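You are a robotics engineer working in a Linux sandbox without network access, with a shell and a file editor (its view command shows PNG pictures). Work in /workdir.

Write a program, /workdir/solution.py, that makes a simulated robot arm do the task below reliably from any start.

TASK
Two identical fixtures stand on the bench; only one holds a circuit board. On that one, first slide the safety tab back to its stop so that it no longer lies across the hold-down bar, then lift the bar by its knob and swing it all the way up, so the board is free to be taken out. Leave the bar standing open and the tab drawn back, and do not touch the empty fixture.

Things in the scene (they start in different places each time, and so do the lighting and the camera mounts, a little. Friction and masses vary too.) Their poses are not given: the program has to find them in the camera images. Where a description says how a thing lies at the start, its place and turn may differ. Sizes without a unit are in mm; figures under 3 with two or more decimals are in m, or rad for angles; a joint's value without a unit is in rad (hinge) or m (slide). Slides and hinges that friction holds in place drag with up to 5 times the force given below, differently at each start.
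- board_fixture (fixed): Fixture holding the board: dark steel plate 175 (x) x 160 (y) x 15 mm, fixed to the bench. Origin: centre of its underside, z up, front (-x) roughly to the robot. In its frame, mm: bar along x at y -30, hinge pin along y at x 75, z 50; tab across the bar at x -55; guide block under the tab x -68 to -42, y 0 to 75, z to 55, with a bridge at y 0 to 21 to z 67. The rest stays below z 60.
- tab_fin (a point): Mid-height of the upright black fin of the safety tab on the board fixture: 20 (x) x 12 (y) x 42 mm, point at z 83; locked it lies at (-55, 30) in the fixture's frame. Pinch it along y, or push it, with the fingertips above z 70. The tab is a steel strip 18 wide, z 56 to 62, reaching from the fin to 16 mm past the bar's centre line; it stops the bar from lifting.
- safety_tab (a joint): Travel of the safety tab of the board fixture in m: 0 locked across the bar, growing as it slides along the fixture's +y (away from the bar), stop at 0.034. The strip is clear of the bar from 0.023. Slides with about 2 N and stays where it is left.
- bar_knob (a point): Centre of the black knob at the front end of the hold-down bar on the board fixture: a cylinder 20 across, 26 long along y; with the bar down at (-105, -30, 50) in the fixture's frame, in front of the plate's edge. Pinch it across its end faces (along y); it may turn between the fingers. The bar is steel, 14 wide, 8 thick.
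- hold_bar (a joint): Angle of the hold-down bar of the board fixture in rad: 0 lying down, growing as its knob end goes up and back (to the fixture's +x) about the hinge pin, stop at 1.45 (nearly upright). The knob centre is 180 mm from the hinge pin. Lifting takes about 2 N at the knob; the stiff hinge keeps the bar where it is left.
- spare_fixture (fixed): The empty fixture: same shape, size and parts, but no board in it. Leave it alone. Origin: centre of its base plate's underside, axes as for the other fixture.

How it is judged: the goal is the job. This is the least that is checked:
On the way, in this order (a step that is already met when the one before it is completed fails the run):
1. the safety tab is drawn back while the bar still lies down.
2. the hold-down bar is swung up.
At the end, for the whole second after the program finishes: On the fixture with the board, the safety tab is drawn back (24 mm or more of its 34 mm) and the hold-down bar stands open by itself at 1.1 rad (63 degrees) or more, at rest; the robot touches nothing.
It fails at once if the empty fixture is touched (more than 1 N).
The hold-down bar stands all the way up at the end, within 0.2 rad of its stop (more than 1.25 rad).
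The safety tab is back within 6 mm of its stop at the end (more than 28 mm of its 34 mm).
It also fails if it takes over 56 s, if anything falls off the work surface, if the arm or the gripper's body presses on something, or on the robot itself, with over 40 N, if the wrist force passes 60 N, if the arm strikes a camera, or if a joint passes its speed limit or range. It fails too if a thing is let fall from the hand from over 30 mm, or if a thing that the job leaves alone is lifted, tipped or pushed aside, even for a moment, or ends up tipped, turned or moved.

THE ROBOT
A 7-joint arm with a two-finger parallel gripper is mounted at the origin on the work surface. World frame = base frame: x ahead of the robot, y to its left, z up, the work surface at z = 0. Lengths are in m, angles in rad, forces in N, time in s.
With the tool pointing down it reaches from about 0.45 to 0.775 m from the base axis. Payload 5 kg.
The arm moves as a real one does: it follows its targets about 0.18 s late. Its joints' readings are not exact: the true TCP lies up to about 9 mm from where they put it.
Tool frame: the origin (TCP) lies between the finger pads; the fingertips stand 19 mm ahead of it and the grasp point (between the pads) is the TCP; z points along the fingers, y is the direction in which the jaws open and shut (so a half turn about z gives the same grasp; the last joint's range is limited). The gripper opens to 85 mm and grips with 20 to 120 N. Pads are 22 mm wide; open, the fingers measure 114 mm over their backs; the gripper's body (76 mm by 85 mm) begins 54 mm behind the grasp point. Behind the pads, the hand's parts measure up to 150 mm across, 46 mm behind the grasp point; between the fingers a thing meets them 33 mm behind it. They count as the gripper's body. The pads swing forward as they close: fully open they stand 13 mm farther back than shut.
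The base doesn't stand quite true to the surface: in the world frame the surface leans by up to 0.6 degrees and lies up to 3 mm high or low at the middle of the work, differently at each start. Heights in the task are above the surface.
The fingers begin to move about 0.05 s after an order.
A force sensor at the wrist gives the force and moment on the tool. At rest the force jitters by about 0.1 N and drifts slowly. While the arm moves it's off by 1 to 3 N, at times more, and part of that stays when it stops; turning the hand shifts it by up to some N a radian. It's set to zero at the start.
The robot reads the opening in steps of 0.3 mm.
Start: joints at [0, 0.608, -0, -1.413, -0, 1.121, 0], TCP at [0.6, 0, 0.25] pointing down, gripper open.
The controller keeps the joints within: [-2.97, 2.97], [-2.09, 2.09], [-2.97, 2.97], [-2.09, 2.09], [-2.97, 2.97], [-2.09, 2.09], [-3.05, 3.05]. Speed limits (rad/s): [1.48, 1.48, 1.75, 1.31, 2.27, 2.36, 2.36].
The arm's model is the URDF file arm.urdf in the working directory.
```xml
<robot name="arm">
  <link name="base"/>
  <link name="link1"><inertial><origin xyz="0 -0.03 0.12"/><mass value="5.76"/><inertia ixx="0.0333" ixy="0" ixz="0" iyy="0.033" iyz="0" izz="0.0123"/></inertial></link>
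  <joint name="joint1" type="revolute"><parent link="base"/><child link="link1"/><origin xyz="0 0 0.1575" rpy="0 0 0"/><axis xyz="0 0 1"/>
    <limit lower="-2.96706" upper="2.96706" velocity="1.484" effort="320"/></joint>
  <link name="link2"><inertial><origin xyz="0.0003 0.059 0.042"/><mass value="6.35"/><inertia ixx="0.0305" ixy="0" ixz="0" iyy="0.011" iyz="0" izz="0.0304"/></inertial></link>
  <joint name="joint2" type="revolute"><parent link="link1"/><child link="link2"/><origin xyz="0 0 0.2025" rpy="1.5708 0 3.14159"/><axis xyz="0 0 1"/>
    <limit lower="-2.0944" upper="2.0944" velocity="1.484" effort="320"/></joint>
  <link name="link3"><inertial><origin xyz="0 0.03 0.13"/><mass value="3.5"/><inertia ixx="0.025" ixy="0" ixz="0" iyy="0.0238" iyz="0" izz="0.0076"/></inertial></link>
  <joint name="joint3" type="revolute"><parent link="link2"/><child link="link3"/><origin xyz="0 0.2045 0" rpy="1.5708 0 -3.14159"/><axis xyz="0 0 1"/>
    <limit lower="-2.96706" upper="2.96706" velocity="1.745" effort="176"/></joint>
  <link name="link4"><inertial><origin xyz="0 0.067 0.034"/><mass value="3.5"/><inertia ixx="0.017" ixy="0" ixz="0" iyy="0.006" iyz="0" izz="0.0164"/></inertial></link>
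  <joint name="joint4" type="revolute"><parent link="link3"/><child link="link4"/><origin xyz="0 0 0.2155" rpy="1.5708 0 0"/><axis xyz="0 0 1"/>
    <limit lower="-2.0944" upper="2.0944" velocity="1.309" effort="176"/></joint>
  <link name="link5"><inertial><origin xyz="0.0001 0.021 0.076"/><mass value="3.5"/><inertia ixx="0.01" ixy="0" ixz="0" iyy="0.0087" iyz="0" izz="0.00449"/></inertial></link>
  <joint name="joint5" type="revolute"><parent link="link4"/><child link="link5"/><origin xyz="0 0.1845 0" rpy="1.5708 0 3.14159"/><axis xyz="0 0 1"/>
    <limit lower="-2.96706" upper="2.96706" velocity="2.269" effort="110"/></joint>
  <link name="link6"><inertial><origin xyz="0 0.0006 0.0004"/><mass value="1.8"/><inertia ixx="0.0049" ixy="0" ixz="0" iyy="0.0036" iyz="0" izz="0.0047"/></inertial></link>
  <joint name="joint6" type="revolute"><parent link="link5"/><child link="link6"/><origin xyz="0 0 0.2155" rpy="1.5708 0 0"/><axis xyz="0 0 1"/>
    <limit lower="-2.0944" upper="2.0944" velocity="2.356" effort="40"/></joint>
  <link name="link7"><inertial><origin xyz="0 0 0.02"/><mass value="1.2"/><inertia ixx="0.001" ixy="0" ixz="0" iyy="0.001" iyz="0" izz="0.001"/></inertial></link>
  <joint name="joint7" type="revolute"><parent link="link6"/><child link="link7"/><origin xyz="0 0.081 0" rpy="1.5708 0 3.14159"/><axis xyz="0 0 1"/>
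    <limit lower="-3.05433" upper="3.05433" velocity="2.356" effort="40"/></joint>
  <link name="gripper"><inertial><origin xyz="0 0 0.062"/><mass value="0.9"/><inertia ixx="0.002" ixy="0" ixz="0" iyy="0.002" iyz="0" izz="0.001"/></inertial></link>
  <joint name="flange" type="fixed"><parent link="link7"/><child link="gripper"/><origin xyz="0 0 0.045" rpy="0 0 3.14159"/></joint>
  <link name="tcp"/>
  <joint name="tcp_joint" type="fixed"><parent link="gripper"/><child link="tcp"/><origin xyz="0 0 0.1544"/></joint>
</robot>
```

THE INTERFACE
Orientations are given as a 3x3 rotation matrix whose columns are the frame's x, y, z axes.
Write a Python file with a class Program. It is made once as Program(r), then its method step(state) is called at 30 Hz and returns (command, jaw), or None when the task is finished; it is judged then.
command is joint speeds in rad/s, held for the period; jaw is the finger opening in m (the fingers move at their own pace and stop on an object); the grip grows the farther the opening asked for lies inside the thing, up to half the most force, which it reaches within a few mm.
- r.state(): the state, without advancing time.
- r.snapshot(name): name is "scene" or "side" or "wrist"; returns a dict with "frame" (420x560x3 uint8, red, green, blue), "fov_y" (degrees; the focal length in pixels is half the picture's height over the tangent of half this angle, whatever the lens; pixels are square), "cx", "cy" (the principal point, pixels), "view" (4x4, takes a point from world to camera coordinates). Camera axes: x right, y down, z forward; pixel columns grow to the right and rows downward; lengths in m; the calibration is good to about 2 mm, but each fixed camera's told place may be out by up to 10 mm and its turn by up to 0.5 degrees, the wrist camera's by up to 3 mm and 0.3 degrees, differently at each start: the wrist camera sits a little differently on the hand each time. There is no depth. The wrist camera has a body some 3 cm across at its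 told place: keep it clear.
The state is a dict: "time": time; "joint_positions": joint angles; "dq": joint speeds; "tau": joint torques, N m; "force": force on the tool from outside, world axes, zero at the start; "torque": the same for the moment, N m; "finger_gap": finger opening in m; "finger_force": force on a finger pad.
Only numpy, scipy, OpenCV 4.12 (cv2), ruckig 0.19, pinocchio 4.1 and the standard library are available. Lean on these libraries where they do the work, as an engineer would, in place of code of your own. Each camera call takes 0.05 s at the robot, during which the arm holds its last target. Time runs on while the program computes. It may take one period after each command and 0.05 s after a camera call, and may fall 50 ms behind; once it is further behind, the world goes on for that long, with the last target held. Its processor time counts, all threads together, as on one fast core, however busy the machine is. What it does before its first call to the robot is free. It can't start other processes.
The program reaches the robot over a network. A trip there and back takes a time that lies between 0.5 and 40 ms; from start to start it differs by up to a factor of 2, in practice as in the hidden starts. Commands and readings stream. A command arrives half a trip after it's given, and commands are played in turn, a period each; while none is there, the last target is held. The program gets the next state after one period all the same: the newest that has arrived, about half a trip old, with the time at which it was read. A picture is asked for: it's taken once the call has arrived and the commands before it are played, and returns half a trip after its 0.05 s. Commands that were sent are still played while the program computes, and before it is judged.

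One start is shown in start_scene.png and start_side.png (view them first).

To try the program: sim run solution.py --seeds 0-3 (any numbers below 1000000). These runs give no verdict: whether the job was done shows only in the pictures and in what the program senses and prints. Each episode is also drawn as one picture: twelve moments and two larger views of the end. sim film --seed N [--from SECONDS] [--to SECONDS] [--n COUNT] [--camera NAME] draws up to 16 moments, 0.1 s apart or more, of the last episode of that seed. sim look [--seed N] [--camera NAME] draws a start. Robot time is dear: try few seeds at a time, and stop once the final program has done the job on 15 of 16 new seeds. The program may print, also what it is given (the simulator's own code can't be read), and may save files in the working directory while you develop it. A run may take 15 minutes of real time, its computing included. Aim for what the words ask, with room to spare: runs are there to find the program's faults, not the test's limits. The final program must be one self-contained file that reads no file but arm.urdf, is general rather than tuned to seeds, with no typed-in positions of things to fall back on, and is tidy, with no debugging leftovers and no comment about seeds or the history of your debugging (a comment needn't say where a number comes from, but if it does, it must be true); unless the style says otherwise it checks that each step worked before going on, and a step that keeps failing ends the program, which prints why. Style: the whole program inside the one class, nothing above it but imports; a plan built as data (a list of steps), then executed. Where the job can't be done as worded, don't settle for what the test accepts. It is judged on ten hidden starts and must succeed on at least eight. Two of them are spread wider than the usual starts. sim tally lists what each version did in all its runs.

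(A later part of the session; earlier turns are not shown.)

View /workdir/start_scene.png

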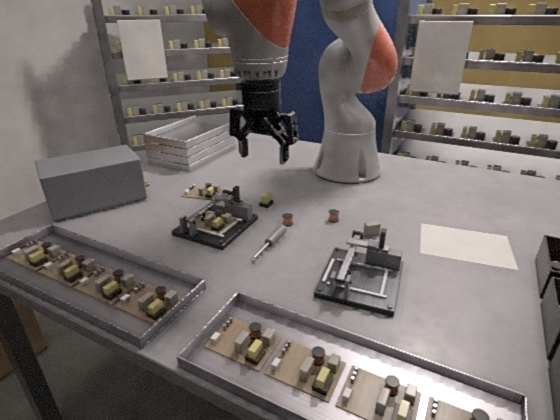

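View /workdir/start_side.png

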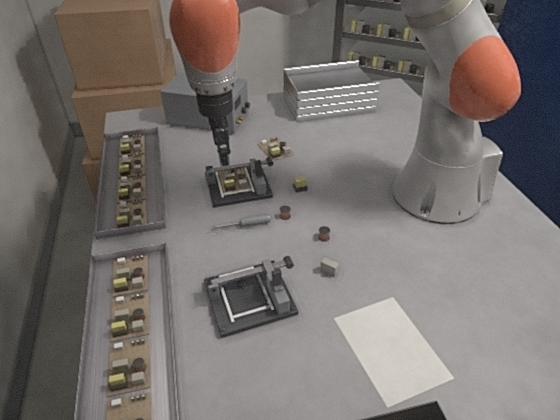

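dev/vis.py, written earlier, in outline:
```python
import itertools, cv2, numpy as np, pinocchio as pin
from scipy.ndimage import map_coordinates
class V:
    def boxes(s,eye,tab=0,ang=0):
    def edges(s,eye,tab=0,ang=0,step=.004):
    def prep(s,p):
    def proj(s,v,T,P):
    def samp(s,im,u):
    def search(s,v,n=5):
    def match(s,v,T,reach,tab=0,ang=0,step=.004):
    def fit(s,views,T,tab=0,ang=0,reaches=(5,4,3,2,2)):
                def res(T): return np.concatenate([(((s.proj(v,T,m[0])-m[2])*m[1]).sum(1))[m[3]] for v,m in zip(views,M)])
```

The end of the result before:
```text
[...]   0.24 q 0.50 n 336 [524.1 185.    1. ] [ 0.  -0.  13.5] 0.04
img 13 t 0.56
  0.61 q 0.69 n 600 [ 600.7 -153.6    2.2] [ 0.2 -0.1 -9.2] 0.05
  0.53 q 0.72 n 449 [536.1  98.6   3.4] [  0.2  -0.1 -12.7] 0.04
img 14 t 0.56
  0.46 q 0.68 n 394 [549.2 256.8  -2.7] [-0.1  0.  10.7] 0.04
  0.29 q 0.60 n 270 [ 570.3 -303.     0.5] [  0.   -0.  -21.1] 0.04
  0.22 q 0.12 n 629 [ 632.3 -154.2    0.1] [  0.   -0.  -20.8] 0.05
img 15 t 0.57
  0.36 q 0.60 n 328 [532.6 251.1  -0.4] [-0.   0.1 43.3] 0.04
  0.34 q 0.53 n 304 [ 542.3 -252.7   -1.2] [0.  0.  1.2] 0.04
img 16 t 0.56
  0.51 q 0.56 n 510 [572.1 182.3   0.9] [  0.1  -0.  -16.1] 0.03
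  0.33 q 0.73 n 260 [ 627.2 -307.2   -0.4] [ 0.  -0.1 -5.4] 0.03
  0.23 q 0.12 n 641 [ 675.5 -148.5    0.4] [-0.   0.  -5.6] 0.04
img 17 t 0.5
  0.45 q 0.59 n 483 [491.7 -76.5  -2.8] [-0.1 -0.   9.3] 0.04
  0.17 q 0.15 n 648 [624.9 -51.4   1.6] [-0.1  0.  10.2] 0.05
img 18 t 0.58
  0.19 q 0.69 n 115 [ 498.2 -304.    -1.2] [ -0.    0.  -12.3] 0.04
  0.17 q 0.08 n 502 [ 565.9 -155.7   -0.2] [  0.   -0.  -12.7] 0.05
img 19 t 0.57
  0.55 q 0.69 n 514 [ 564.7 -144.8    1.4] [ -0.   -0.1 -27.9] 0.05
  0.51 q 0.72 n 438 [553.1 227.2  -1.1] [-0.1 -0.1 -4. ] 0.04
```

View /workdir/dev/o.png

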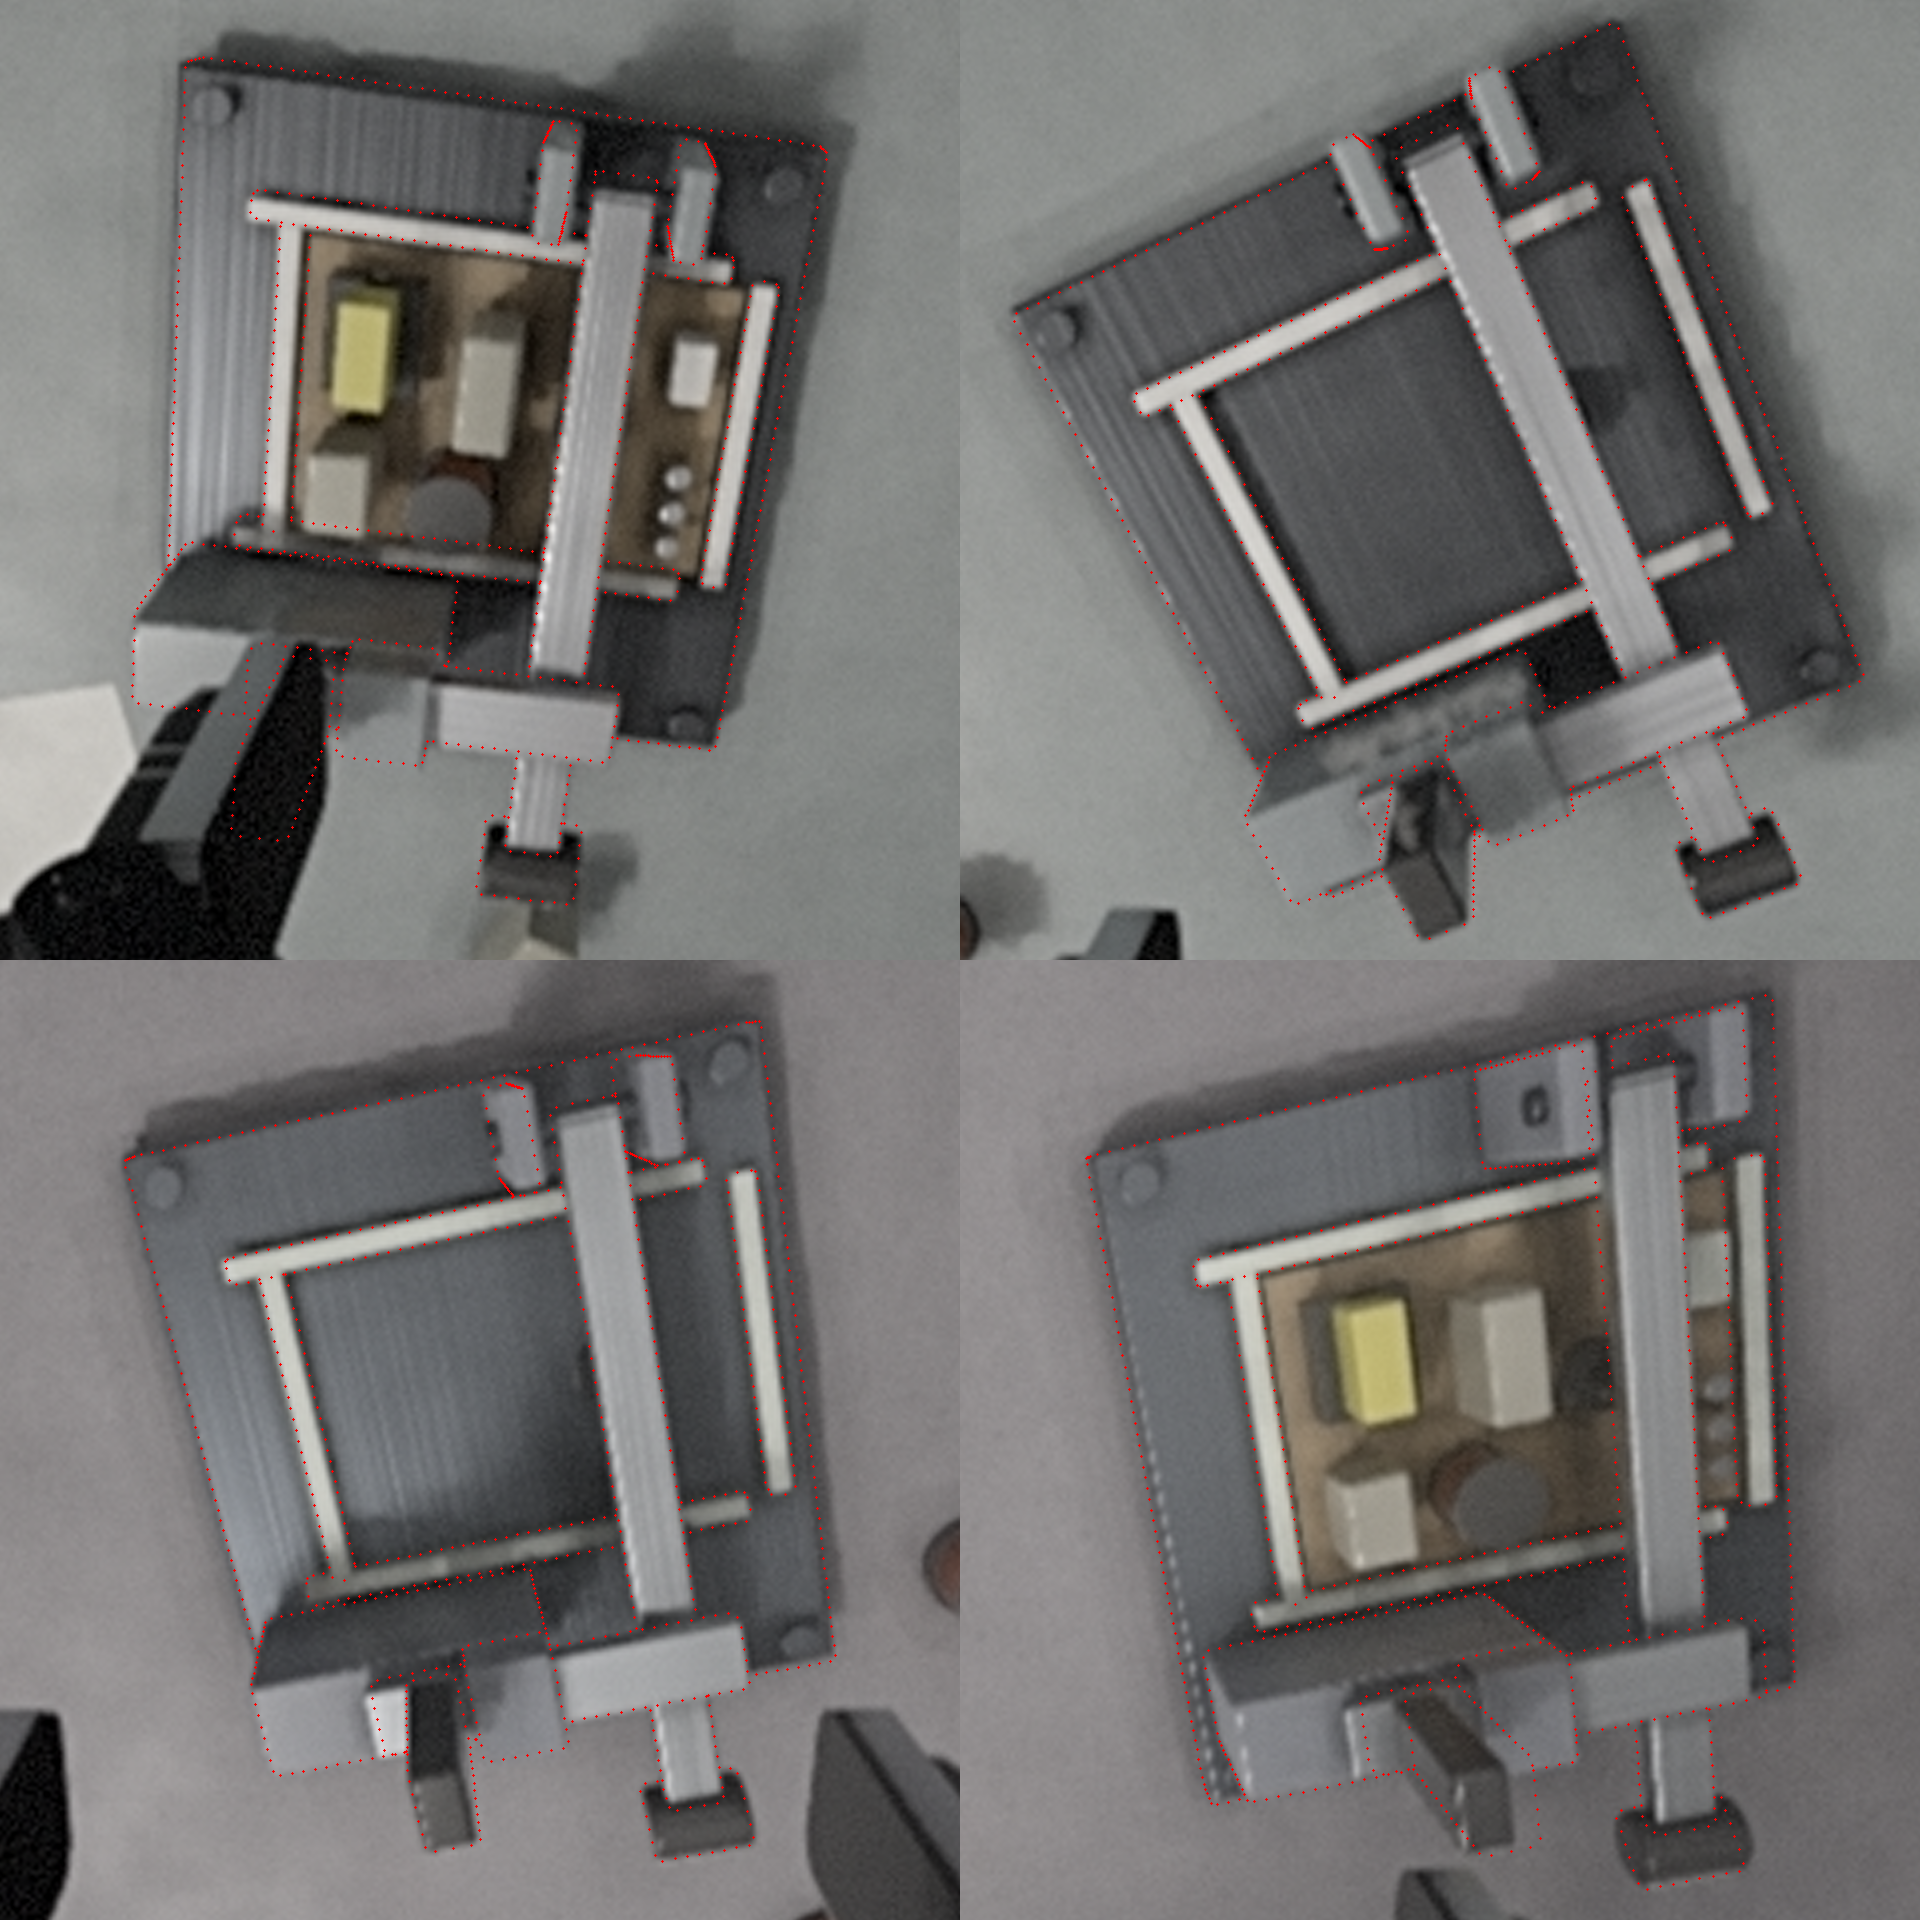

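```bash
cd /workdir; cat > dev/t2.py <<'EOF'
import sys,pickle; sys.path.insert(0,'dev')
from vis import *
np.set_printoptions(precision=1,suppress=True,linewidth=200)
s=V(); s.BARB={'bar':((-100,-37,46),(75,-23,54))}
K=[(s.prep(p),pin.SE3(T)) for p,T in pickle.load(open('dev/keep.pkl','rb'))]
def cost(v,T,tab,names=None):
    P,n,U,ok,N,k=s.match(v,T,2,tab); m=np.isin(N,names) if names else np.ones(len(N),bool)
    return (ok*np.exp(-(k/.8)**2))[m].mean() if m.any() else 0
tabs=[]
for v,T in K:
    ts=np.arange(-.004,.012,.0005); c=[cost(v,T,t,['fin','strip']) for t in ts]; tabs.append(ts[np.argmax(c)])
print(np.array(tabs)*1e3)
def total(refit=True):
    return np.mean([cost(v,s.fit([v],T,t,reaches=(2,2))[0] if refit else T,t) for (v,T),t in zip(K,tabs)])
for k1 in (-.06,-.04,-.02,0,.02,.04):
    s.k1=k1; print(k1,total())
s.k1=0
for rnd in range(2):
  K=[(v,s.fit([v],T,t,reaches=(2,2))[0]) for (v,T),t in zip(K,tabs)]
  for G,n in [(s.FIXED,a) for a in('rb','rf','rl','rr','c1','c2')]+[(s.TAB,'strip')]:
    for i,j in ((0,0),(1,0),(0,1),(1,1),(1,2)):
        b=np.array(G[n],float); best=[]
        ds=(-1.5,-1,-.5,0,.5,1,1.5)
        for d in ds:
            a=b.copy(); a[i,j]+=d; G[n]=a
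            best.append(np.mean([cost(v,T,t,[n]) for (v,T),t in zip(K[::2],tabs[::2])]))
        b[i,j]+=ds[np.argmax(best)]; G[n]=b
    print(n,G[n].ravel(),max(best))
print(total())
EOF
OMP_NUM_THREADS=1 python3 dev/t2.py
```

```text
[-0.5 -4.  -0.5 -4.  -0.5  1.5 -4.   0.5  5.5  1.   0.   6.  -0.5 -1.5  6.5  1.   2.  11.5  1.5  3.5  1.  11.5  0.   0.  -4.  11.   4.5 -4.   1.  -1.5  1.5 -4.   1.5 -4. ]
-0.06 0.35155264427817134
-0.04 0.37921302827087927
-0.02 0.4687565143305465
0 0.5039682450969298
0.02 0.47536650190774465
0.04 0.42392961061092754
rb [ 52.5 -60.5  15.   58.5  60.5  21.5] 0.5833395236809147
rf [-37. -60.  15. -33.  61.  22.] 0.5589866057508011
rl [-31.   47.5  15.   52.   53.   21. ] 0.49011795984314793
rr [-31.5 -71.5  15.   52.5 -67.5  21.5] 0.527960288694997
c1 [ 64.5 -18.5  15.   86.5 -11.   59.5] 0.44676681012349206
c2 [ 64.5 -49.5  15.   86.  -42.   58.5] 0.45251843225270355
strip [-64.  -46.   56.  -47.5  45.   62. ] 0.430213559906789
rb [ 52.5 -59.5  15.   58.   60.5  21.5] 0.5976946547969993
rf [-37.  -60.5  15.  -33.   61.   22. ] 0.6147745842849791
rl [-32.   47.5  15.   52.   53.   20.5] 0.5097040790267495
rr [-31.5 -71.5  15.   52.5 -67.5  21.5] 0.6081976259860024
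c1 [ 64.5 -18.5  15.   86.5 -11.5  60. ] 0.4931136948811081
c2 [ 65.  -49.5  15.   86.  -41.5  58.5] 0.43269143490389667
strip [-64.  -46.   56.  -47.5  45.   62. ] 0.4475633870037515
0.5520038233423624
```

```bash
cd /workdir; cat > solution.py <<'EOF'
import itertools
from types import SimpleNamespace

import cv2
import numpy as np
import pinocchio as pin
import ruckig
from scipy.optimize import least_squares


class Program:
    """Draws back the safety tab of the fixture with the board and swings its bar up.

    The fixture is found by fitting an edge model to wrist camera pictures. Tab and bar
    are pinched from above and led to their stops while the hand yields to side forces;
    the camera then confirms where they stand. Points are in the fixture's frame and
    units are m, rad, N and s unless a comment says otherwise.
    """

    DT = 1 / 30
    TRIES = 3

    # The fixture's parts as boxes (low corner, high corner) in mm, tab locked and bar down.
    PARTS = {
        "plate": ((-87.5, -80, 0), (87.5, 80, 15)),
        "back rail": ((52.5, -60, 15), (57.5, 60, 21.5)),
        "front rail": ((-37.5, -60, 15), (-32.5, 60, 21.5)),
        "left rail": ((-32, 47.5, 15), (52, 52.5, 21.5)),
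        "right rail": ((-32, -72.5, 15), (52, -67.5, 21.5)),
        "left cheek": ((64.5, -18.5, 15), (86, -11.5, 59)),
        "right cheek": ((64.5, -48.5, 15), (86, -41.5, 59)),
        "guide": ((-68, 0, 15), (-42, 75, 55)),
        "bridge": ((-68, 0, 55), (-42, 21, 67)),
        "strip": ((-64, -46, 56), (-46, 45, 62)),
        "fin": ((-65, 24, 62), (-45, 36, 104)),
        "bar": ((-100, -37, 46), (75, -23, 54)),
    }
    TAB_PARTS = ("strip", "fin")
    BAR_PARTS = ("bar", "knob")
    FIXED_PARTS = tuple(PARTS)[:9]
    SEARCH_PARTS = ("plate", "back rail", "front rail", "left rail", "right rail", "bar")
    FIN = np.array([-0.055, 0.030, 0.083])
    HINGE = np.array([0.075, -0.030, 0.050])
    BAR_LENGTH = 0.180
    FIN_WIDTH, KNOB_WIDTH, KNOB_RADIUS = 0.012, 0.026, 0.010
    TAB_STOP, BAR_STOP = 0.034, 1.45
    TAB_DONE, BAR_DONE = 0.031, 1.37

    # Places of the TCP for pictures: the survey in the world, the rest over the fixture.
    SURVEY_VIEWS = ((0.58, 0.0, 0.40), (0.55, 0.22, 0.36), (0.55, -0.22, 0.36))
    CLOSE_VIEWS = ((-0.045, -0.015, 0.21), (-0.060, 0.035, 0.17))
    TAB_VIEW = (-0.065, 0.030, 0.17)
    BAR_VIEW = (-0.020, 0.050, 0.31)
    MIN_FIT = 0.42  # share of the model's edges that must be found in the picture
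    MIN_BOARD = 0.25  # share of the pocket that must differ in colour from the plate

    # The arm: the wrist centre stays within REACH of the shoulder.
    SHOULDER = np.array([0.0, 0.0, 0.36])
    WRIST_TO_TCP = 0.2804
    REACH = (0.445, 0.78)
    SPEED_SHARE = 0.6
    JAW_OPEN = 0.085
    JAW_CLEARANCE = 0.024  # total room around a handle before the pinch
    SQUEEZE = 0.003
    HOVER = 0.045

    # Contact.
    YIELD = 0.0002  # m/s of giving way for each N
    FORCE_NOISE = 1.5
    BUMP_FORCE = 10.0
    STOP_FORCE = 7.0  # rise over the sliding drag that marks a stop
    MAX_FORCE = 35.0

    def __init__(self, r):
        cv2.setNumThreads(1)
        self.robot = r
        self.model = pin.buildModelFromUrdf("arm.urdf")
        self.data = self.model.createData()
        self.tcp = self.model.getFrameId("tcp")
        self.state = None
        self.q = None  # joint target: the sum of all commands given
        self.jaw = self.JAW_OPEN
        self.force_zero = np.zeros(3)
        self.force_limit = np.inf
        self.fixture = None  # pose of the fixture with the board
        self.tab = 0.0
        self.bar = 0.0
        self.surveys = itertools.cycle(self.SURVEY_VIEWS)
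        self.script = self.execute(self.make_plan())

    def step(self, state):
        self.state = state
        if self.q is None:
            self.q = np.array(state["joint_positions"], float)
        return next(self.script, None)

    # ---------------------------------------------------------------- the plan

    def make_plan(self):
        """Each step: its actions in order, the check that follows them, and the actions
        that make a new try possible. Actions and checks raise RuntimeError on failure."""
        fin = SimpleNamespace(
            name="fin", width=self.FIN_WIDTH, path=self.fin_path, grip_above=0.016,
            start=lambda: self.tab, stop=self.TAB_STOP, speed=0.020)
        knob = SimpleNamespace(
            name="knob", width=self.KNOB_WIDTH, path=self.knob_path, grip_above=0.004,
            start=lambda: self.bar * self.BAR_LENGTH, stop=self.BAR_STOP * self.BAR_LENGTH,
            speed=0.060)
        leave_tab = [(self.release, fin), (self.inspect_tab,)]
        leave_bar = [(self.release, knob), (self.inspect_bar,)]
        return [
            dict(name="find the fixture with the board",
                 actions=[(self.survey,)], check=self.check_found, recover=[]),
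            dict(name="measure the fixture",
                 actions=[(self.measure,)], check=self.check_bar_down, recover=[]),
            dict(name="draw the safety tab back",
                 actions=[(self.approach, fin), (self.pinch, fin), (self.lead, fin), *leave_tab],
                 check=self.check_tab_back, recover=leave_tab),
            dict(name="swing the bar up",
                 actions=[(self.approach, knob), (self.pinch, knob), (self.lead, knob), *leave_bar],
                 check=self.check_bar_up, recover=leave_bar),
        ]

    def execute(self, plan):
        for step in plan:
            for attempt in range(1, self.TRIES + 1):
                fault = yield from self.perform(step["actions"])
                if fault:
                    yield from self.perform(step["recover"])
                fault = fault or step["check"]()
                if not fault:
                    print(f"{self.state['time']:.1f} s: done: {step['name']}")
                    break
                print(f"{self.state['time']:.1f} s: try {attempt} to {step['name']}: {fault}")
            else:
                print(f"Giving up, could not {step['name']}: {fault}")
                return
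        print(f"Finished: tab back {self.tab * 1e3:.1f} mm, bar up {self.bar:.2f} rad")

    @staticmethod
    def perform(actions):
        """Runs the actions; returns the reason if one of them fails."""
        try:
            for action, *arguments in actions:
                yield from action(*arguments)
        except RuntimeError as fault:
            return str(fault)
        return None

    def check_found(self):
        return "no fixture with a board in sight" if self.fixture is None else None

    def check_bar_down(self):
        return f"the bar is already up {self.bar:.2f} rad" if self.bar > 0.1 else None

    def check_tab_back(self):
        return f"the tab is back only {self.tab * 1e3:.1f} mm" if self.tab < self.TAB_DONE else None

    def check_bar_up(self):
        if self.bar < self.BAR_DONE:
            return f"the bar is up only {self.bar:.2f} rad"
        return self.check_tab_back()

    # ---------------------------------------------------------------- looking actions

    def survey(self):
        """Looks over the bench and keeps the fixture that shows most of a board."""
        yield from self.travel(np.array(next(self.surveys)), pin.SE3.Identity())
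        view = yield from self.picture()
        best = self.MIN_BOARD
        for guess in self.search(view):
            pose, quality = self.fit([view], guess, self.FIXED_PARTS + self.BAR_PARTS)
            board = self.board_share(view, pose)
            if quality > self.MIN_FIT and board > best:
                self.fixture, best = pose, board

    def measure(self):
        """Refines the fixture's pose from close by and reads where tab and bar stand."""
        views = []
        for place in self.CLOSE_VIEWS:
            yield from self.travel(np.array(place), self.fixture)
            views.append((yield from self.picture()))
        pose = self.relocate(views, self.FIXED_PARTS + self.BAR_PARTS)
        if max(self.board_share(view, pose) for view in views) < self.MIN_BOARD:
            raise RuntimeError("from close by the fixture shows no board")
        self.fixture = pose
        self.tab = self.read_tab(views, pose)

    def inspect_tab(self):
        yield from self.travel(np.array(self.TAB_VIEW), self.fixture)
        views = [(yield from self.picture())]
        self.tab = self.read_tab(views, self.relocate(views, self.FIXED_PARTS + self.BAR_PARTS))

    def inspect_bar(self):
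        here = self.place()
        yield from self.travel(np.array([*here[:2], max(here[2], self.BAR_VIEW[2] - 0.03)]),
                               self.fixture)
        yield from self.travel(np.array(self.BAR_VIEW), self.fixture)
        views = [(yield from self.picture())]
        pose = self.relocate(views, self.FIXED_PARTS)
        self.bar = self.read_bar(views, pose)
        self.tab = self.read_tab(views, pose)

    # ---------------------------------------------------------------- handling actions

    def fin_path(self, s):
        """The fin's place and direction of motion after it has moved by s."""
        return self.FIN + [0.0, s, 0.0], np.array([0.0, 1.0, 0.0])

    def knob_path(self, s):
        """The knob's place and direction of motion after it has moved by s on its arc."""
        cos, sin = np.cos(s / self.BAR_LENGTH), np.sin(s / self.BAR_LENGTH)
        return self.HINGE + self.BAR_LENGTH * np.array([-cos, 0.0, sin]), np.array([sin, 0.0, cos])

    def approach(self, handle):
        """Comes down until the handle is between the pads."""
        grip = handle.path(handle.start())[0] + [0.0, 0.0, handle.grip_above]
        self.jaw = handle.width + self.JAW_CLEARANCE
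        hover = grip + [0.0, 0.0, self.HOVER]
        clear = self.PARTS["fin"][1][2] / 1e3 + self.HOVER
        if hover[2] < clear:
            yield from self.travel(np.array([*hover[:2], clear]), self.fixture)
        yield from self.travel(hover, self.fixture)
        yield from self.settle()
        self.force_zero = np.array(self.state["force"])
        self.force_limit = self.BUMP_FORCE
        yield from self.straight(grip, 0.05)
        yield from self.settle()
        self.force_zero = np.array(self.state["force"])
        self.force_limit = self.MAX_FORCE

    def pinch(self, handle):
        """Shuts the jaws slowly, moving toward whichever pad touches first."""
        place = self.place()
        shut = handle.width - self.SQUEEZE
        calm = 0
        for _ in range(round(4.0 / self.DT)):
            force = self.force()
            touching = abs(force[1]) > 4.0
            if not touching or self.state["finger_force"] > 10.0:
                pace = 0.04 if self.jaw > handle.width + 0.010 else 0.012
                self.jaw = max(shut, self.jaw - pace * self.DT)
            place += self.give_way(force) * [1.0, 3.0, 1.0]
            yield from self.go(place)
            calm = calm + 1 if self.jaw <= shut and not touching else 0
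            if calm >= 6:
                break
        self.require_grip(handle)

    def lead(self, handle):
        """Leads the handle along its path until its stop pushes back."""
        s = handle.start()
        offset = self.place() - handle.path(s)[0]
        creep, margin = 0.005, 0.005
        speed, drags = 0.0, []
        while s < handle.stop + 3 * margin:
            self.require_grip(handle)
            tangent = handle.path(s)[1]
            force = self.force()
            drag = -force @ tangent
            if s < handle.stop - margin or not drags:
                drags.append(drag)
            elif drag > np.median(drags[-20:]) + self.STOP_FORCE:
                return
            room = max(handle.stop - margin - s, 0.0)
            speed = min(speed + 0.06 * self.DT, handle.speed, creep + 2.0 * room)
            s += speed * self.DT
            offset += self.give_way(force + drag * tangent)
            yield from self.go(handle.path(s)[0] + offset)
        raise RuntimeError(f"the {handle.name} met no stop")

    def release(self, handle):
        """Takes the load off the handle, opens the jaws and rises clear of it."""
        self.force_limit = np.inf
        place = self.place()
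        for _ in range(round(1.0 / self.DT)):
            if np.linalg.norm(self.force()) < 5.0:
                break
            place += self.give_way(self.force())
            yield from self.go(place)
        self.jaw = handle.width + self.JAW_CLEARANCE
        for _ in range(round(1.5 / self.DT)):
            if self.state["finger_gap"] > self.jaw - 0.004:
                break
            yield from self.command(self.q)
        yield from self.straight(place + [0.0, 0.0, self.HOVER], 0.08)
        self.jaw = self.JAW_OPEN

    def require_grip(self, handle):
        gap = self.state["finger_gap"]
        if abs(gap - handle.width) > 0.004 or self.state["finger_force"] < 3.0:
            raise RuntimeError(f"no hold of the {handle.name} (jaws at {gap * 1e3:.1f} mm)")

    def force(self):
        """The contact force on the hand, in the fixture's axes."""
        return self.fixture.rotation.T @ (self.state["force"] - self.force_zero)

    def give_way(self, force):
        """The shift of the hand in one period that yields to a force."""
        excess = force - np.clip(force, -self.FORCE_NOISE, self.FORCE_NOISE)
        return self.YIELD * self.DT * excess

    # ---------------------------------------------------------------- arm motion

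    def tcp_pose(self, q):
        pin.framesForwardKinematics(self.model, self.data, q)
        return self.data.oMf[self.tcp].copy()

    def place(self):
        """The commanded place of the TCP."""
        return self.fixture.actInv(self.tcp_pose(self.q).translation)

    def hand_pose(self, point, frame):
        """The TCP at a point of the frame, pointing down with the jaws along the frame's y.
        The hand leans about the jaws' axis only as far as the arm's reach demands."""
        target = frame.act(point)
        leans = np.linspace(-0.35, 0.6, 96)
        backward = np.c_[-np.sin(leans), np.zeros_like(leans), np.cos(leans)] @ frame.rotation.T
        spans = np.linalg.norm(target + self.WRIST_TO_TCP * backward - self.SHOULDER, axis=1)
        span = np.clip(np.interp(0.0, leans, spans), *self.REACH)
        lean = np.interp(-span, np.maximum.accumulate(-spans), leans)
        if self.REACH[0] < span < self.REACH[1]:
            lean = 0.0
        return pin.SE3(frame.rotation @ pin.rpy.rpyToMatrix(np.pi, -lean, 0.0), target)

    def solve(self, pose):
        """Inverse kinematics near the present target, with the elbow kept upright."""
        q = self.q.copy()
        used = [0, 1, 3, 4, 5, 6]
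        for _ in range(60):
            error = pin.log6(self.tcp_pose(q).actInv(pose)).vector
            if np.linalg.norm(error) < 1e-6:
                break
            jacobian = pin.computeFrameJacobian(self.model, self.data, q, self.tcp)[:, used]
            change = np.linalg.lstsq(jacobian, error, rcond=None)[0]
            q[used] += change * min(1.0, 0.2 / np.abs(change).max())
        if np.linalg.norm(error) > 1e-4 or np.any(np.abs(q) > self.model.upperPositionLimit - 0.03):
            raise RuntimeError(f"{pose.translation.round(3)} is out of reach")
        return q

    def command(self, q):
        """One period toward a joint target, within the speed limits and the force limit."""
        load = np.linalg.norm(self.state["force"] - self.force_zero)
        if load > self.force_limit:
            raise RuntimeError(f"unexpected force of {load:.0f} N")
        speeds = (q - self.q) / self.DT
        speeds /= max(1.0, np.max(np.abs(speeds) / self.model.velocityLimit) / 0.8)
        self.q = self.q + speeds * self.DT
        yield speeds, self.jaw

    def go(self, point):
        yield from self.command(self.solve(self.hand_pose(point, self.fixture)))

    def profile(self, start, end, speeds, ramp):
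        """Smooth rest-to-rest samples of the straight line from start to end, one a period."""
        request, trajectory = ruckig.InputParameter(len(start)), ruckig.Trajectory(len(start))
        request.current_position, request.target_position = list(start), list(end)
        request.max_velocity = list(speeds)
        request.max_acceleration = list(speeds / ramp)
        request.max_jerk = list(3 * speeds / ramp ** 2)
        request.synchronization = ruckig.Synchronization.Phase
        ruckig.Ruckig(len(start)).calculate(request, trajectory)
        for time in np.arange(self.DT, trajectory.duration + self.DT, self.DT):
            yield np.array(trajectory.at_time(min(time, trajectory.duration))[0])

    def travel(self, point, frame):
        """A move through free air."""
        goal = self.solve(self.hand_pose(point, frame))
        for q in self.profile(self.q, goal, self.SPEED_SHARE * self.model.velocityLimit, 0.35):
            yield from self.command(q)

    def straight(self, point, speed):
        for waypoint in self.profile(self.place(), point, np.full(3, speed), 0.2):
            yield from self.go(waypoint)

    def settle(self):
        """Waits until the arm has caught up with its target."""
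        for _ in range(round(0.8 / self.DT)):
            yield from self.command(self.q)
            if np.abs(self.state["joint_positions"] - self.q).max() < 6e-4:
                break

    # ---------------------------------------------------------------- vision

    def picture(self):
        """A wrist camera picture at rest, with its gradients and the area free of the hand."""
        yield from self.settle()
        shot = self.robot.snapshot("wrist")
        grey = cv2.cvtColor(shot["frame"], cv2.COLOR_RGB2GRAY).astype(np.float32)
        grey = cv2.GaussianBlur(np.log(grey + 20), (0, 0), 0.8)
        free = np.ones(grey.shape, np.uint8)
        free[255:, :225] = free[255:, 365:] = free[355:] = 0
        return SimpleNamespace(
            colour=cv2.GaussianBlur(shot["frame"].astype(np.float32), (0, 0), 1.0),
            grey=grey, free=free,
            gradient=np.dstack([cv2.Sobel(grey, -1, *d, scale=1 / 8) for d in ((1, 0), (0, 1))]),
            focal=grey.shape[0] / 2 / np.tan(np.radians(shot["fov_y"]) / 2),
            centre=np.array([shot["cx"], shot["cy"]]), camera=pin.SE3(np.array(shot["view"])))

    @staticmethod
    def project(view, pose, points):
        to_camera = view.camera * pose
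        seen = points @ to_camera.rotation.T + to_camera.translation
        return seen[..., :2] / seen[..., 2:] * view.focal + view.centre

    @staticmethod
    def sample(image, pixels):
        grid = pixels.astype(np.float32).reshape(len(pixels), -1, 2)
        values = cv2.remap(image, grid, None, cv2.INTER_LINEAR)
        return values.reshape(pixels.shape[:-1] + image.shape[2:])

    def boxes(self, eye, tab, bar):
        """Each part as (axes, centre, half size). The knob is its outline facing the eye."""
        turn = pin.rpy.rpyToMatrix(0.0, bar, 0.0)
        boxes = {}
        for name, corners in self.PARTS.items():
            low, high = np.array(corners) / 1e3
            axes, centre = np.eye(3), (low + high) / 2
            if name in self.TAB_PARTS:
                centre[1] += tab
            elif name in self.BAR_PARTS:
                axes, centre = turn, self.HINGE + turn @ (centre - self.HINGE)
            boxes[name] = axes, centre, (high - low) / 2
        knob = self.knob_path(bar * self.BAR_LENGTH)[0]
        facing = pin.rpy.rpyToMatrix(0.0, np.arctan2(eye[0] - knob[0], eye[2] - knob[2]), 0.0)
        boxes["knob"] = facing, knob, np.array([self.KNOB_RADIUS, self.KNOB_WIDTH / 2, 1e-4])
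        return boxes

    def outline(self, eye, parts, tab, bar):
        """Points on the parts' outlines that the eye can see, and the outlines' directions."""
        boxes = self.boxes(eye, tab, bar)
        points, directions, owners = [], [], []
        for name in parts:
            axes, centre, half = boxes[name]
            local_eye = axes.T @ (eye - centre)
            for along, signs in itertools.product(range(3), ((1, 1), (1, -1), (-1, 1), (-1, -1))):
                across = [(along + 1) % 3, (along + 2) % 3]
                faces_seen = signs * local_eye[across] > half[across]
                count = int(2 * half[along] / 0.003)
                if faces_seen.sum() != 1 or count == 0:
                    continue
                edge = np.empty((count, 3))
                edge[:, along] = half[along] * ((2 * np.arange(count) + 1) / count - 1)
                edge[:, across] = signs * half[across]
                points.append(edge @ axes.T + centre)
                directions += [axes[:, along]] * count
                owners += [name] * count
        points, directions, owners = np.vstack(points), np.array(directions), np.array(owners)
        hidden = np.zeros(len(points), bool)
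        for name, (axes, centre, half) in boxes.items():
            origins, rays = (points - centre) @ axes, (eye - points) @ axes + 1e-12
            crossings = np.stack([(-half - origins) / rays, (half - origins) / rays])
            enter, leave = crossings.min(0).max(1), crossings.max(0).min(1)
            hidden |= (leave > np.maximum(enter, 0.0) + 1e-3) & (owners != name)
        return points[~hidden], directions[~hidden]

    def match(self, view, pose, parts, tab, bar, reach):
        """Pairs outline points with picture edges up to reach pixels away. Returns the
        points, the outline's normals, the edges' pixels and their distances (inf: no edge)."""
        points, directions = self.outline((view.camera * pose).inverse().translation, parts, tab, bar)
        pixels = self.project(view, pose, points)
        tangents = self.project(view, pose, points + 1e-3 * directions) - pixels
        lengths = np.linalg.norm(tangents, axis=1, keepdims=True) + 1e-9
        tangents /= lengths
        normals = tangents[:, ::-1] * [-1.0, 1.0]
        shifts = np.arange(-reach, reach + 0.01, 0.25)
        gradients = self.sample(view.gradient, pixels[:, None] + shifts[:, None] * normals[:, None])
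        across = np.abs(np.einsum("ijk,ik->ij", gradients, normals))
        along = np.abs(np.einsum("ijk,ik->ij", gradients, tangents))
        edge = (across > 0.015) & (across > 2 * along)
        edge[:, 1:-1] &= (across[:, 1:-1] >= across[:, :-2]) & (across[:, 1:-1] > across[:, 2:])
        edge[:, [0, -1]] = False
        merit = edge * across / (across + 0.04) * np.exp(-1.5 * (shifts / reach) ** 2)
        shift = shifts[merit.argmax(1)]
        distances = np.where(edge.any(1), np.abs(shift), np.inf)
        usable = (self.sample(view.free, pixels) > 0) & (lengths[:, 0] > 0.1)
        found = pixels + shift[:, None] * normals
        return points[usable], normals[usable], found[usable], distances[usable]

    def search(self, view, count=6):
        """Rough fixture poses: tries every place and turn on the bench, scoring how well
        edge directions in the picture, seen from above, agree with the long edges."""
        cell, rim = 0.002, 65
        xs, ys = np.arange(0.25, 0.95, cell), np.arange(-0.56, 0.56, cell)
        ground = np.dstack(np.meshgrid(xs, ys, indexing="ij"))
        fields, probes = {}, []
        for low, high in (self.PARTS[name] for name in self.SEARCH_PARTS):
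            top = high[2]
            if top not in fields:
                plane = np.dstack([ground, np.full(ground.shape[:2], top / 1e3)])
                pixels = self.project(view, pin.SE3.Identity(), plane)
                grey = self.sample(view.grey, pixels)
                free = cv2.erode(self.sample(view.free, pixels), np.ones((5, 5)))
                dx, dy = (cv2.Sobel(grey, -1, *d, scale=1 / 8) for d in ((0, 1), (1, 0)))
                # Doubling the gradient's angle makes light-dark and dark-light edges alike.
                doubled = np.dstack([dx * dx - dy * dy, 2 * dx * dy])
                doubled *= (free / (dx * dx + dy * dy + 0.03 ** 2))[..., None]
                fields[top] = cv2.GaussianBlur(doubled, (0, 0), 0.8)
            for side in (low, high):
                probes += [(top, (x, side[1]), -1) for x in np.arange(low[0] + 8, high[0] - 4, 12)]
                probes += [(top, (side[0], y), 1) for y in np.arange(low[1] + 8, high[1] - 4, 12)]
        rows, columns = len(xs) - 2 * rim, len(ys) - 2 * rim
        best = np.full((rows, columns), -np.inf, np.float32)
        best_yaw = np.zeros((rows, columns))
        for yaw in np.radians(np.arange(-81, 82, 3)):
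            turn = pin.rpy.rpyToMatrix(0.0, 0.0, yaw)[:2, :2]
            wanted = np.float32([[np.cos(2 * yaw), np.sin(2 * yaw)]])
            agreement = {(top, sign): cv2.transform(field, sign * wanted)
                         for top, field in fields.items() for sign in (-1, 1)}
            score = np.zeros_like(best)
            for top, point, sign in probes:
                i, j = np.rint(turn @ point / 1e3 / cell).astype(int) + rim
                score += agreement[top, sign][i:i + rows, j:j + columns]
            best_yaw[score > best] = yaw
            best = np.maximum(best, score)
        for _ in range(count):
            i, j = np.unravel_index(best.argmax(), best.shape)
            yield pin.SE3(pin.rpy.rpyToMatrix(0.0, 0.0, best_yaw[i, j]),
                          np.array([xs[i + rim], ys[j + rim], 0.0]))
            cv2.circle(best, (int(j), int(i)), 15, -np.inf, -1)

    def fit(self, views, pose, parts):
        """Refines a fixture pose on the edges. Returns it and the share of edges that agree."""
        for reach in (6, 4, 3, 2, 2):
            matches = [self.match(view, pose, parts, self.tab, self.bar, reach) for view in views]
            distances = np.concatenate([match[3] for match in matches])
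            if np.isfinite(distances).sum() < 100:
                return pose, 0.0

            def residuals(twist):
                moved = pose * pin.exp6(twist)
                misses = [((self.project(view, moved, points) - found) * normals).sum(1)
                          for view, (points, normals, found, _) in zip(views, matches)]
                misses = np.concatenate(misses)[np.isfinite(distances)] / (reach / 4)
                # The fixture stands nearly level on the bench.
                level = [moved.translation[2] / 0.003, *moved.rotation[:2, 2] / 0.003]
                return np.r_[np.sign(misses) * np.sqrt(np.log1p(misses ** 2)), level]

            twist = least_squares(residuals, np.zeros(6), x_scale=[1e-3] * 3 + [1e-2] * 3,
                                  method="lm", max_nfev=6).x
            pose = pose * pin.exp6(twist)
        return pose, np.mean(distances <= 1.0)

    def relocate(self, views, parts):
        pose, quality = self.fit(views, self.fixture, parts)
        if quality < self.MIN_FIT:
            raise RuntimeError(f"only {quality:.0%} of the fixture's edges are found")
        return pose

    def board_share(self, view, pose):
        """The share of the pocket between the rails whose hue is not the bare plate's."""
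        def hues(xs, ys, z):
            pixels = self.project(view, pose, np.array(list(itertools.product(xs, ys, [z]))) / 1e3)
            colours = np.log(self.sample(view.colour, pixels) + 20)
            return (colours - colours.mean(1, keepdims=True))[self.sample(view.free, pixels) > 0]

        plate = hues(range(62, 84, 3), range(5, 60, 3), 15)
        pocket = hues(range(-26, 48, 3), range(-62, 44, 3), 20)
        if len(plate) < 20 or len(pocket) < 300:
            return 0.0
        return np.mean(np.linalg.norm(pocket - np.median(plate, axis=0), axis=1) > 0.12)

    def read_joint(self, views, pose, parts, settings):
        """The (tab, bar) setting at which the parts' outlines fit the pictures best."""
        def agreement(setting):
            distances = np.concatenate([self.match(view, pose, parts, *setting, 3)[3] for view in views])
            return np.exp(-(distances / 1.5) ** 2).sum() / max(len(distances), 40)

        scores = [agreement(setting) for setting in settings]
        if max(scores) < 0.3:
            raise RuntimeError(f"cannot make out the {parts[-1]}")
        return settings[np.argmax(scores)]

    def read_tab(self, views, pose):
        travels = np.arange(-0.002, self.TAB_STOP + 0.0025, 0.001)
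        return self.read_joint(views, pose, self.TAB_PARTS, [(t, self.bar) for t in travels])[0]

    def read_bar(self, views, pose):
        angles = np.arange(0.0, self.BAR_STOP + 0.05, 0.0125)
        return self.read_joint(views, pose, self.BAR_PARTS, [(self.tab, a) for a in angles])[1]
EOF
cat > dev/wrap.txt <<'EOF'

import pickle, time as _t
Base = Program
class Rec:
    def __init__(s,r,log): s.r=r; s.log=log
    def snapshot(s,n):
        p=s.r.snapshot(n); s.log['shots'].append(p); return p
class Program(Base):
    def __init__(s,r):
        s.log=dict(shots=[],rows=[]); s.act=''
        super().__init__(Rec(r,s.log))
    def perform(s,actions):
        for a in actions:
            s.act=a[0].__name__+(' '+a[1].name if len(a)>1 else '')
            f=yield from Base.perform([a])
            if f: return f
    def fit(s,v,p,parts):
        o=Base.fit(s,v,p,parts)
        if o[1]>.3: print('   fit',s.act,'q %.2f'%o[1],(o[0].translation*1e3).round(1),np.degrees(pin.rpy.matrixToRpy(o[0].rotation)).round(1),'board %.2f'%s.board_share(v[0],o[0]))
        return o
    def read_joint(s,*a):
        o=Base.read_joint(s,*a); print('   read',a[2],np.round(o,4)); return o
    def step(s,st):
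        o=Base.step(s,st)
        if s.fixture is not None:
            s.log['rows'].append(dict(t=st['time'],act=s.act,f=s.force(),cmd=s.place(),pos=s.fixture.actInv(s.tcp_pose(np.array(st['joint_positions'])).translation),gap=st['finger_gap'],ff=st['finger_force'],jaw=s.jaw,tq=st['torque'],q=s.q))
        if o is None:
            s.log['fix']=None if s.fixture is None else s.fixture.homogeneous
            n='dev/data/r_%d.pkl'%(_t.time()*1000); pickle.dump(s.log,open(n,'wb')); print(n)
        return o
EOF
cat > dev/off.py <<'EOF'
import sys,pickle,glob,time; sys.path.insert(0,'.')
from solution import *
np.set_printoptions(precision=1,suppress=True)
class R: 
    def snapshot(s,n): return s.p
def mk():
    s=Program(R()); s.settle=lambda: iter(()); return s
def view(s,p):
    s.robot.p=p
    try: next(s.picture())
    except StopIteration as e: return e.value
if __name__=='__main__':
    s=mk(); D=[pickle.load(open(f,'rb')) for f in sorted(glob.glob('dev/data/c_*'))]
    L=[p for d in D for p in d[2:]]+[dict(D[0][2],frame=cv2.imread('dev/data/look_%d.png'%i)[...,::-1].copy()) for i in range(2,14)]
    for i,p in enumerate(L):
        v=view(s,p); t=time.time(); print('img',i)
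        for g in s.search(v):
            T,q=s.fit([v],g,s.FIXED_PARTS+s.BAR_PARTS)
            if q>.3:
                try: tab=s.read_tab([v],T)*1e3
                except RuntimeError: tab=-99
                print('  q %.2f board %.2f tab %.0f'%(q,s.board_share(v,T),tab),T.translation*1e3,np.degrees(pin.rpy.matrixToRpy(T.rotation)))
        print('  t %.2f'%(time.time()-t))
EOF
OMP_NUM_THREADS=1 python3 dev/off.py
```

```text
img 0
  q 0.80 board 0.00 tab -99 [ 564.1 -154.5    3.6] [ 0.7 -0.6 23.6]
  q 0.35 board 0.00 tab 27 [ 596.2 -141.     2.8] [ 0.6 -0.1 23.5]
  q 0.36 board 0.00 tab -99 [ 550.3 -123.4    3.7] [ 0.1 -0.3 23.7]
  q 0.56 board 0.44 tab -99 [516.9 216.    3.7] [-0.1 -0.2 -8.1]
  q 0.46 board 0.00 tab -99 [ 530.5 -169.6    2.2] [ 0.5 -0.1 23.5]
  q 0.38 board 0.18 tab -99 [545.8 212.    3.6] [-0.1 -0.1 -8.1]
  t 1.70
img 1
  q 0.78 board 0.00 tab 1 [ 564.8 -154.1    4. ] [ 0.5 -0.4 23.6]
  q 0.55 board 0.57 tab -99 [516.7 215.8   4.5] [-0.2 -0.1 -7.8]
  q 0.39 board 0.29 tab -99 [550.  211.4   4. ] [-0.1 -0.2 -8. ]
  q 0.32 board 0.00 tab -99 [ 599.3 -139.6    3.1] [ 0.3  0.2 23.2]
  q 0.37 board 0.00 tab -99 [ 534.3 -168.3    1.5] [ 0.4 -0.1 23.3]
  q 0.36 board 0.00 tab -99 [ 553.4 -127.2    5.8] [-0.5 -0.4 24.2]
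  t 1.56
img 2
  q 0.72 board 0.63 tab -1 [510.  216.4   4.9] [ 0.2 -0.3 -8.1]
  q 0.36 board 0.36 tab -99 [547.7 210.9   4.3] [ 0.1 -0.1 -8.2]
  q 0.32 board 0.48 tab -99 [511.4 244.7  -0.3] [  0.3   0.1 -10.1]
  q 0.46 board 0.49 tab -99 [476.1 221.3   5.1] [ 0.1  0.  -8.3]
  t 1.41
img 3
  q 0.74 board 0.00 tab 1 [ 564.6 -156.7    5.7] [-0.  -0.5 23.8]
  q 0.33 board 0.00 tab -99 [ 597.  -142.7    1.1] [-0.2 -0.  23.5]
  q 0.35 board 0.00 tab 17 [ 552.2 -128.7    4.9] [-0.3 -0.2 23.5]
  q 0.35 board 0.00 tab -99 [ 537.3 -168.7    4.8] [-0.1  0.  23.7]
  q 0.33 board 0.00 tab 28 [ 576.2 -183.3    5.7] [ 0.4 -0.3 23.3]
  t 1.45
img 4
  q 0.74 board 0.00 tab -99 [533.6 146.3  -0.1] [-0.   0.  12.2]
  q 0.41 board 0.00 tab -99 [568.4 153.6   0.2] [-0.1 -0.1 12.3]
  q 0.53 board 0.73 tab -99 [ 571.7 -280.6   -0.5] [-0.1 -0.3 13. ]
  q 0.49 board 0.00 tab -99 [501.9 139.7  -1.4] [-0.2  0.  12. ]
  q 0.31 board 0.00 tab -99 [518.7 208.1  -6.3] [ 0.1  0.1 12.6]
  q 0.38 board 0.55 tab -99 [ 566.3 -254.7    0.7] [-0.  -0.3 12.6]
  t 1.47
img 5
  q 0.74 board 0.64 tab 3 [ 573.7 -288.4   -0.5] [ 0.4 -0.3 12.8]
  q 0.67 board 0.00 tab 0 [534.1 147.9  -1.6] [ 0.3 -0.2 11.9]
  q 0.39 board 0.34 tab -99 [ 607.5 -281.5   -1.3] [ 0.2  0.  12.7]
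  q 0.33 board 0.00 tab -99 [566.7 155.4  -2.5] [ 0.3 -0.1 10.5]
  q 0.36 board 0.58 tab -99 [ 567.2 -259.9    0.4] [ 0.4 -0.  12.7]
  q 0.42 board 0.20 tab -99 [ 546.2 -295.4   -1.8] [ 0.3 -0.1 12.6]
  t 1.54
img 6
  q 0.76 board 0.00 tab 1 [532.8 147.   -0.9] [ 0.4  0.5 11.9]
  q 0.36 board 0.00 tab -99 [567.4 154.   -3. ] [ 0.4 -0.2 11.8]
  q 0.41 board 0.00 tab -99 [501.9 140.5  -2.8] [ 0.3 -0.1 11.5]
  q 0.36 board 0.00 tab 31 [538.9 116.   -4.8] [-0.1  0.4 11.9]
  t 1.40
img 7
  q 0.83 board 0.62 tab 4 [ 572.9 -289.5    2.6] [ 0.4 -0.  12.7]
  q 0.41 board 0.32 tab -99 [ 606.3 -281.7    3.2] [ 0.4 -0.1 12.5]
  q 0.37 board 0.53 tab -99 [ 564.7 -255.8   -0.8] [ 0.   0.6 13.1]
  q 0.38 board 0.39 tab -99 [ 542.5 -296.1    2.8] [ 0.4  0.1 12.7]
  q 0.37 board 0.40 tab 34 [ 579.4 -319.9    0.4] [ 0.1  0.3 12.8]
  q 0.76 board 0.00 tab -99 [534.4 146.5  -0.8] [ 0.2  0.1 12. ]
  t 1.49
img 8
  q 0.84 board 0.00 tab 0 [ 585.1 -126.2    0.6] [  0.7  -0.3 -30. ]
  q 0.80 board 0.62 tab 6 [612.2 248.6   1.5] [ 0.   0.2 -1.4]
  q 0.35 board 0.00 tab -99 [ 617.6 -144.6    1.2] [  0.8  -0.2 -29.8]
  q 0.38 board 0.19 tab 21 [642.8 248.6  -0.2] [-0.1 -0.1 -1.6]
  q 0.40 board 0.00 tab -99 [599.9 -99.9  -1.2] [ -0.1  -0.2 -29.8]
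  q 0.37 board 0.00 tab 35 [ 560.2 -111.6    1.1] [  0.7  -0.  -30.1]
  t 1.48
img 9
  q 0.75 board 0.00 tab 2 [635.7 198.    1.7] [ 0.2 -0.7 -2.4]
  q 0.80 board 0.63 tab 3 [ 612.2 -144.4    0.7] [ 0.5 -0.8 -4.3]
  q 0.33 board 0.00 tab -99 [673.  196.1   2.8] [ 0.1  0.1 -1.7]
  q 0.37 board 0.37 tab -99 [ 647.4 -147.7    0.2] [ 0.3 -0.1 -4.6]
  q 0.37 board 0.51 tab -99 [ 614.9 -109.4    1.2] [ 0.2 -0.2 -4.2]
  q 0.40 board 0.00 tab -99 [606.7 199.    1.9] [ 0.2  0.2 -2.3]
  t 1.49
img 10
  q 0.81 board 0.57 tab -99 [569.2 290.2  -1.6] [ 0.  -0.  -4.4]
  q 0.66 board 0.00 tab -99 [ 560.2 -265.7    3.1] [  0.2  -0.1 -17.7]
  q 0.34 board 0.31 tab -99 [563.6 219.1  -2.6] [-0.3 -0.1 -4.1]
  t 1.28
img 11
  q 0.74 board 0.61 tab 4 [ 599.3 -212.6   -3.1] [ 0.5 -0.4  5.9]
  q 0.69 board 0.00 tab 1 [600.  135.6  -3. ] [  0.5  -0.2 -30.3]
  q 0.37 board 0.34 tab -99 [ 638.6 -209.1   -3.6] [ 0.4 -0.   5.6]
  q 0.38 board 0.00 tab -99 [636.4 114.5   0.5] [  1.1   0.1 -30.7]
  q 0.39 board 0.52 tab -99 [ 596.6 -178.5    2.7] [-0.1 -0.2  5.5]
  q 0.47 board 0.50 tab -99 [ 567.6 -217.2   -5.2] [ 0.3 -0.2  5.9]
  t 1.50
img 12
  q 0.77 board 0.64 tab -99 [521.4 199.3   4.7] [-0.2  0.1 13.8]
  q 0.58 board 0.00 tab -2 [ 578.1 -260.8   -0. ] [  0.1   0.1 -35.9]
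  q 0.43 board 0.37 tab -99 [551.  206.6   4.4] [-0.1 -0.2 13.4]
  q 0.35 board 0.44 tab -99 [539.8 172.    5.6] [  0.1  -0.1 -77.3]
  q 0.33 board 0.00 tab -99 [ 550.3 -261.7    7. ] [-0.1 -0.1 54.7]
  t 1.42
img 13
  q 0.83 board 0.65 tab 1 [ 601.3 -153.2    2.8] [ 0.7 -0.4 -9.1]
  q 0.82 board 0.00 tab -99 [536.7  98.7   3.5] [  0.6  -0.6 -12.8]
  q 0.38 board 0.57 tab -99 [ 606.7 -120.1    4.1] [ 0.2 -0.3 -9. ]
  q 0.34 board 0.36 tab -99 [ 636.3 -159.4    1.9] [ 0.4 -0.  -9.2]
  q 0.30 board 0.00 tab -99 [575.1  89.5   5.2] [  0.4   0.  -12.7]
  q 0.42 board 0.00 tab -99 [544.3 128.8   6.7] [  0.4  -0.3 -13.3]
  t 1.46
img 14
  q 0.72 board 0.55 tab -99 [550.5 255.   -0.4] [-0.5  0.1 11. ]
  q 0.43 board 0.37 tab -99 [581.3 263.   -3.4] [-0.2 -0.3 10.4]
  q 0.76 board 0.00 tab 32 [ 570.9 -302.7    1.4] [ -0.   -0.2 -20.9]
  q 0.30 board 0.30 tab -99 [563.2 188.1  -5.8] [-0.3  0.2 11.6]
  t 1.32
img 15
  q 0.70 board 0.00 tab -99 [533.  253.8  -3.8] [-0.9  0.1 43. ]
  q 0.45 board 0.72 tab -99 [ 545.5 -240.8    7.1] [-0.  -0.1  0.6]
  q 0.37 board 0.00 tab -99 [556.  274.5  -2. ] [-0.2  0.  42.9]
  t 1.26
img 16
  q 0.68 board 0.62 tab 2 [571.8 183.   -0. ] [  0.5  -0.2 -16.3]
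  q 0.36 board 0.35 tab -99 [606.5 171.4   2.8] [  0.1   0.2 -16.1]
  q 0.65 board 0.00 tab 3 [ 629.1 -296.5    0.3] [ 0.  -0.3 -4.6]
  q 0.44 board 0.00 tab -99 [ 631.2 -270.3   -0.5] [ 0.  -0.3 -5. ]
  t 1.35
img 17
  q 0.74 board 0.00 tab 1 [491.5 -76.4  -2.4] [-0.4 -0.3  9.5]
  q 0.40 board 0.00 tab 10 [527.  -69.7   1.6] [ 0.1  0.2 10.2]
  q 0.41 board 0.00 tab -99 [491.5 -35.7  -4.6] [ -0.3  -0.  -80.5]
  t 1.27
img 18
  q 0.31 board 0.28 tab -99 [ 527.3 -282.2   -7.4] [ 0.2  0.  78.5]
  q 0.78 board 0.88 tab -99 [ 505.1 -287.9   12.8] [  0.1  -0.1 -10.1]
  q 0.49 board 0.51 tab -99 [ 504.5 -265.4  -11.6] [  0.2   0.1 -11.1]
  t 1.19
img 19
  q 0.58 board 0.62 tab 2 [ 568.7 -146.2    2.3] [  0.3  -0.1 -28. ]
  q 0.75 board 0.00 tab -99 [553.1 226.6   0.2] [-0.1 -0.3 -4. ]
  q 0.37 board 0.35 tab -99 [ 594.6 -160.8    0.9] [  0.1  -0.2 -27.9]
  q 0.35 board 0.00 tab -99 [588.6 225.   -0.4] [ 0.1  0.2 -3.1]
  q 0.34 board 0.55 tab 10 [ 583.4 -118.3    1.3] [  0.2  -0.  -28.3]
  q 0.37 board 0.00 tab -99 [558.7 285.9   7.3] [-0.1 -0.1 -3.9]
  t 1.46
```

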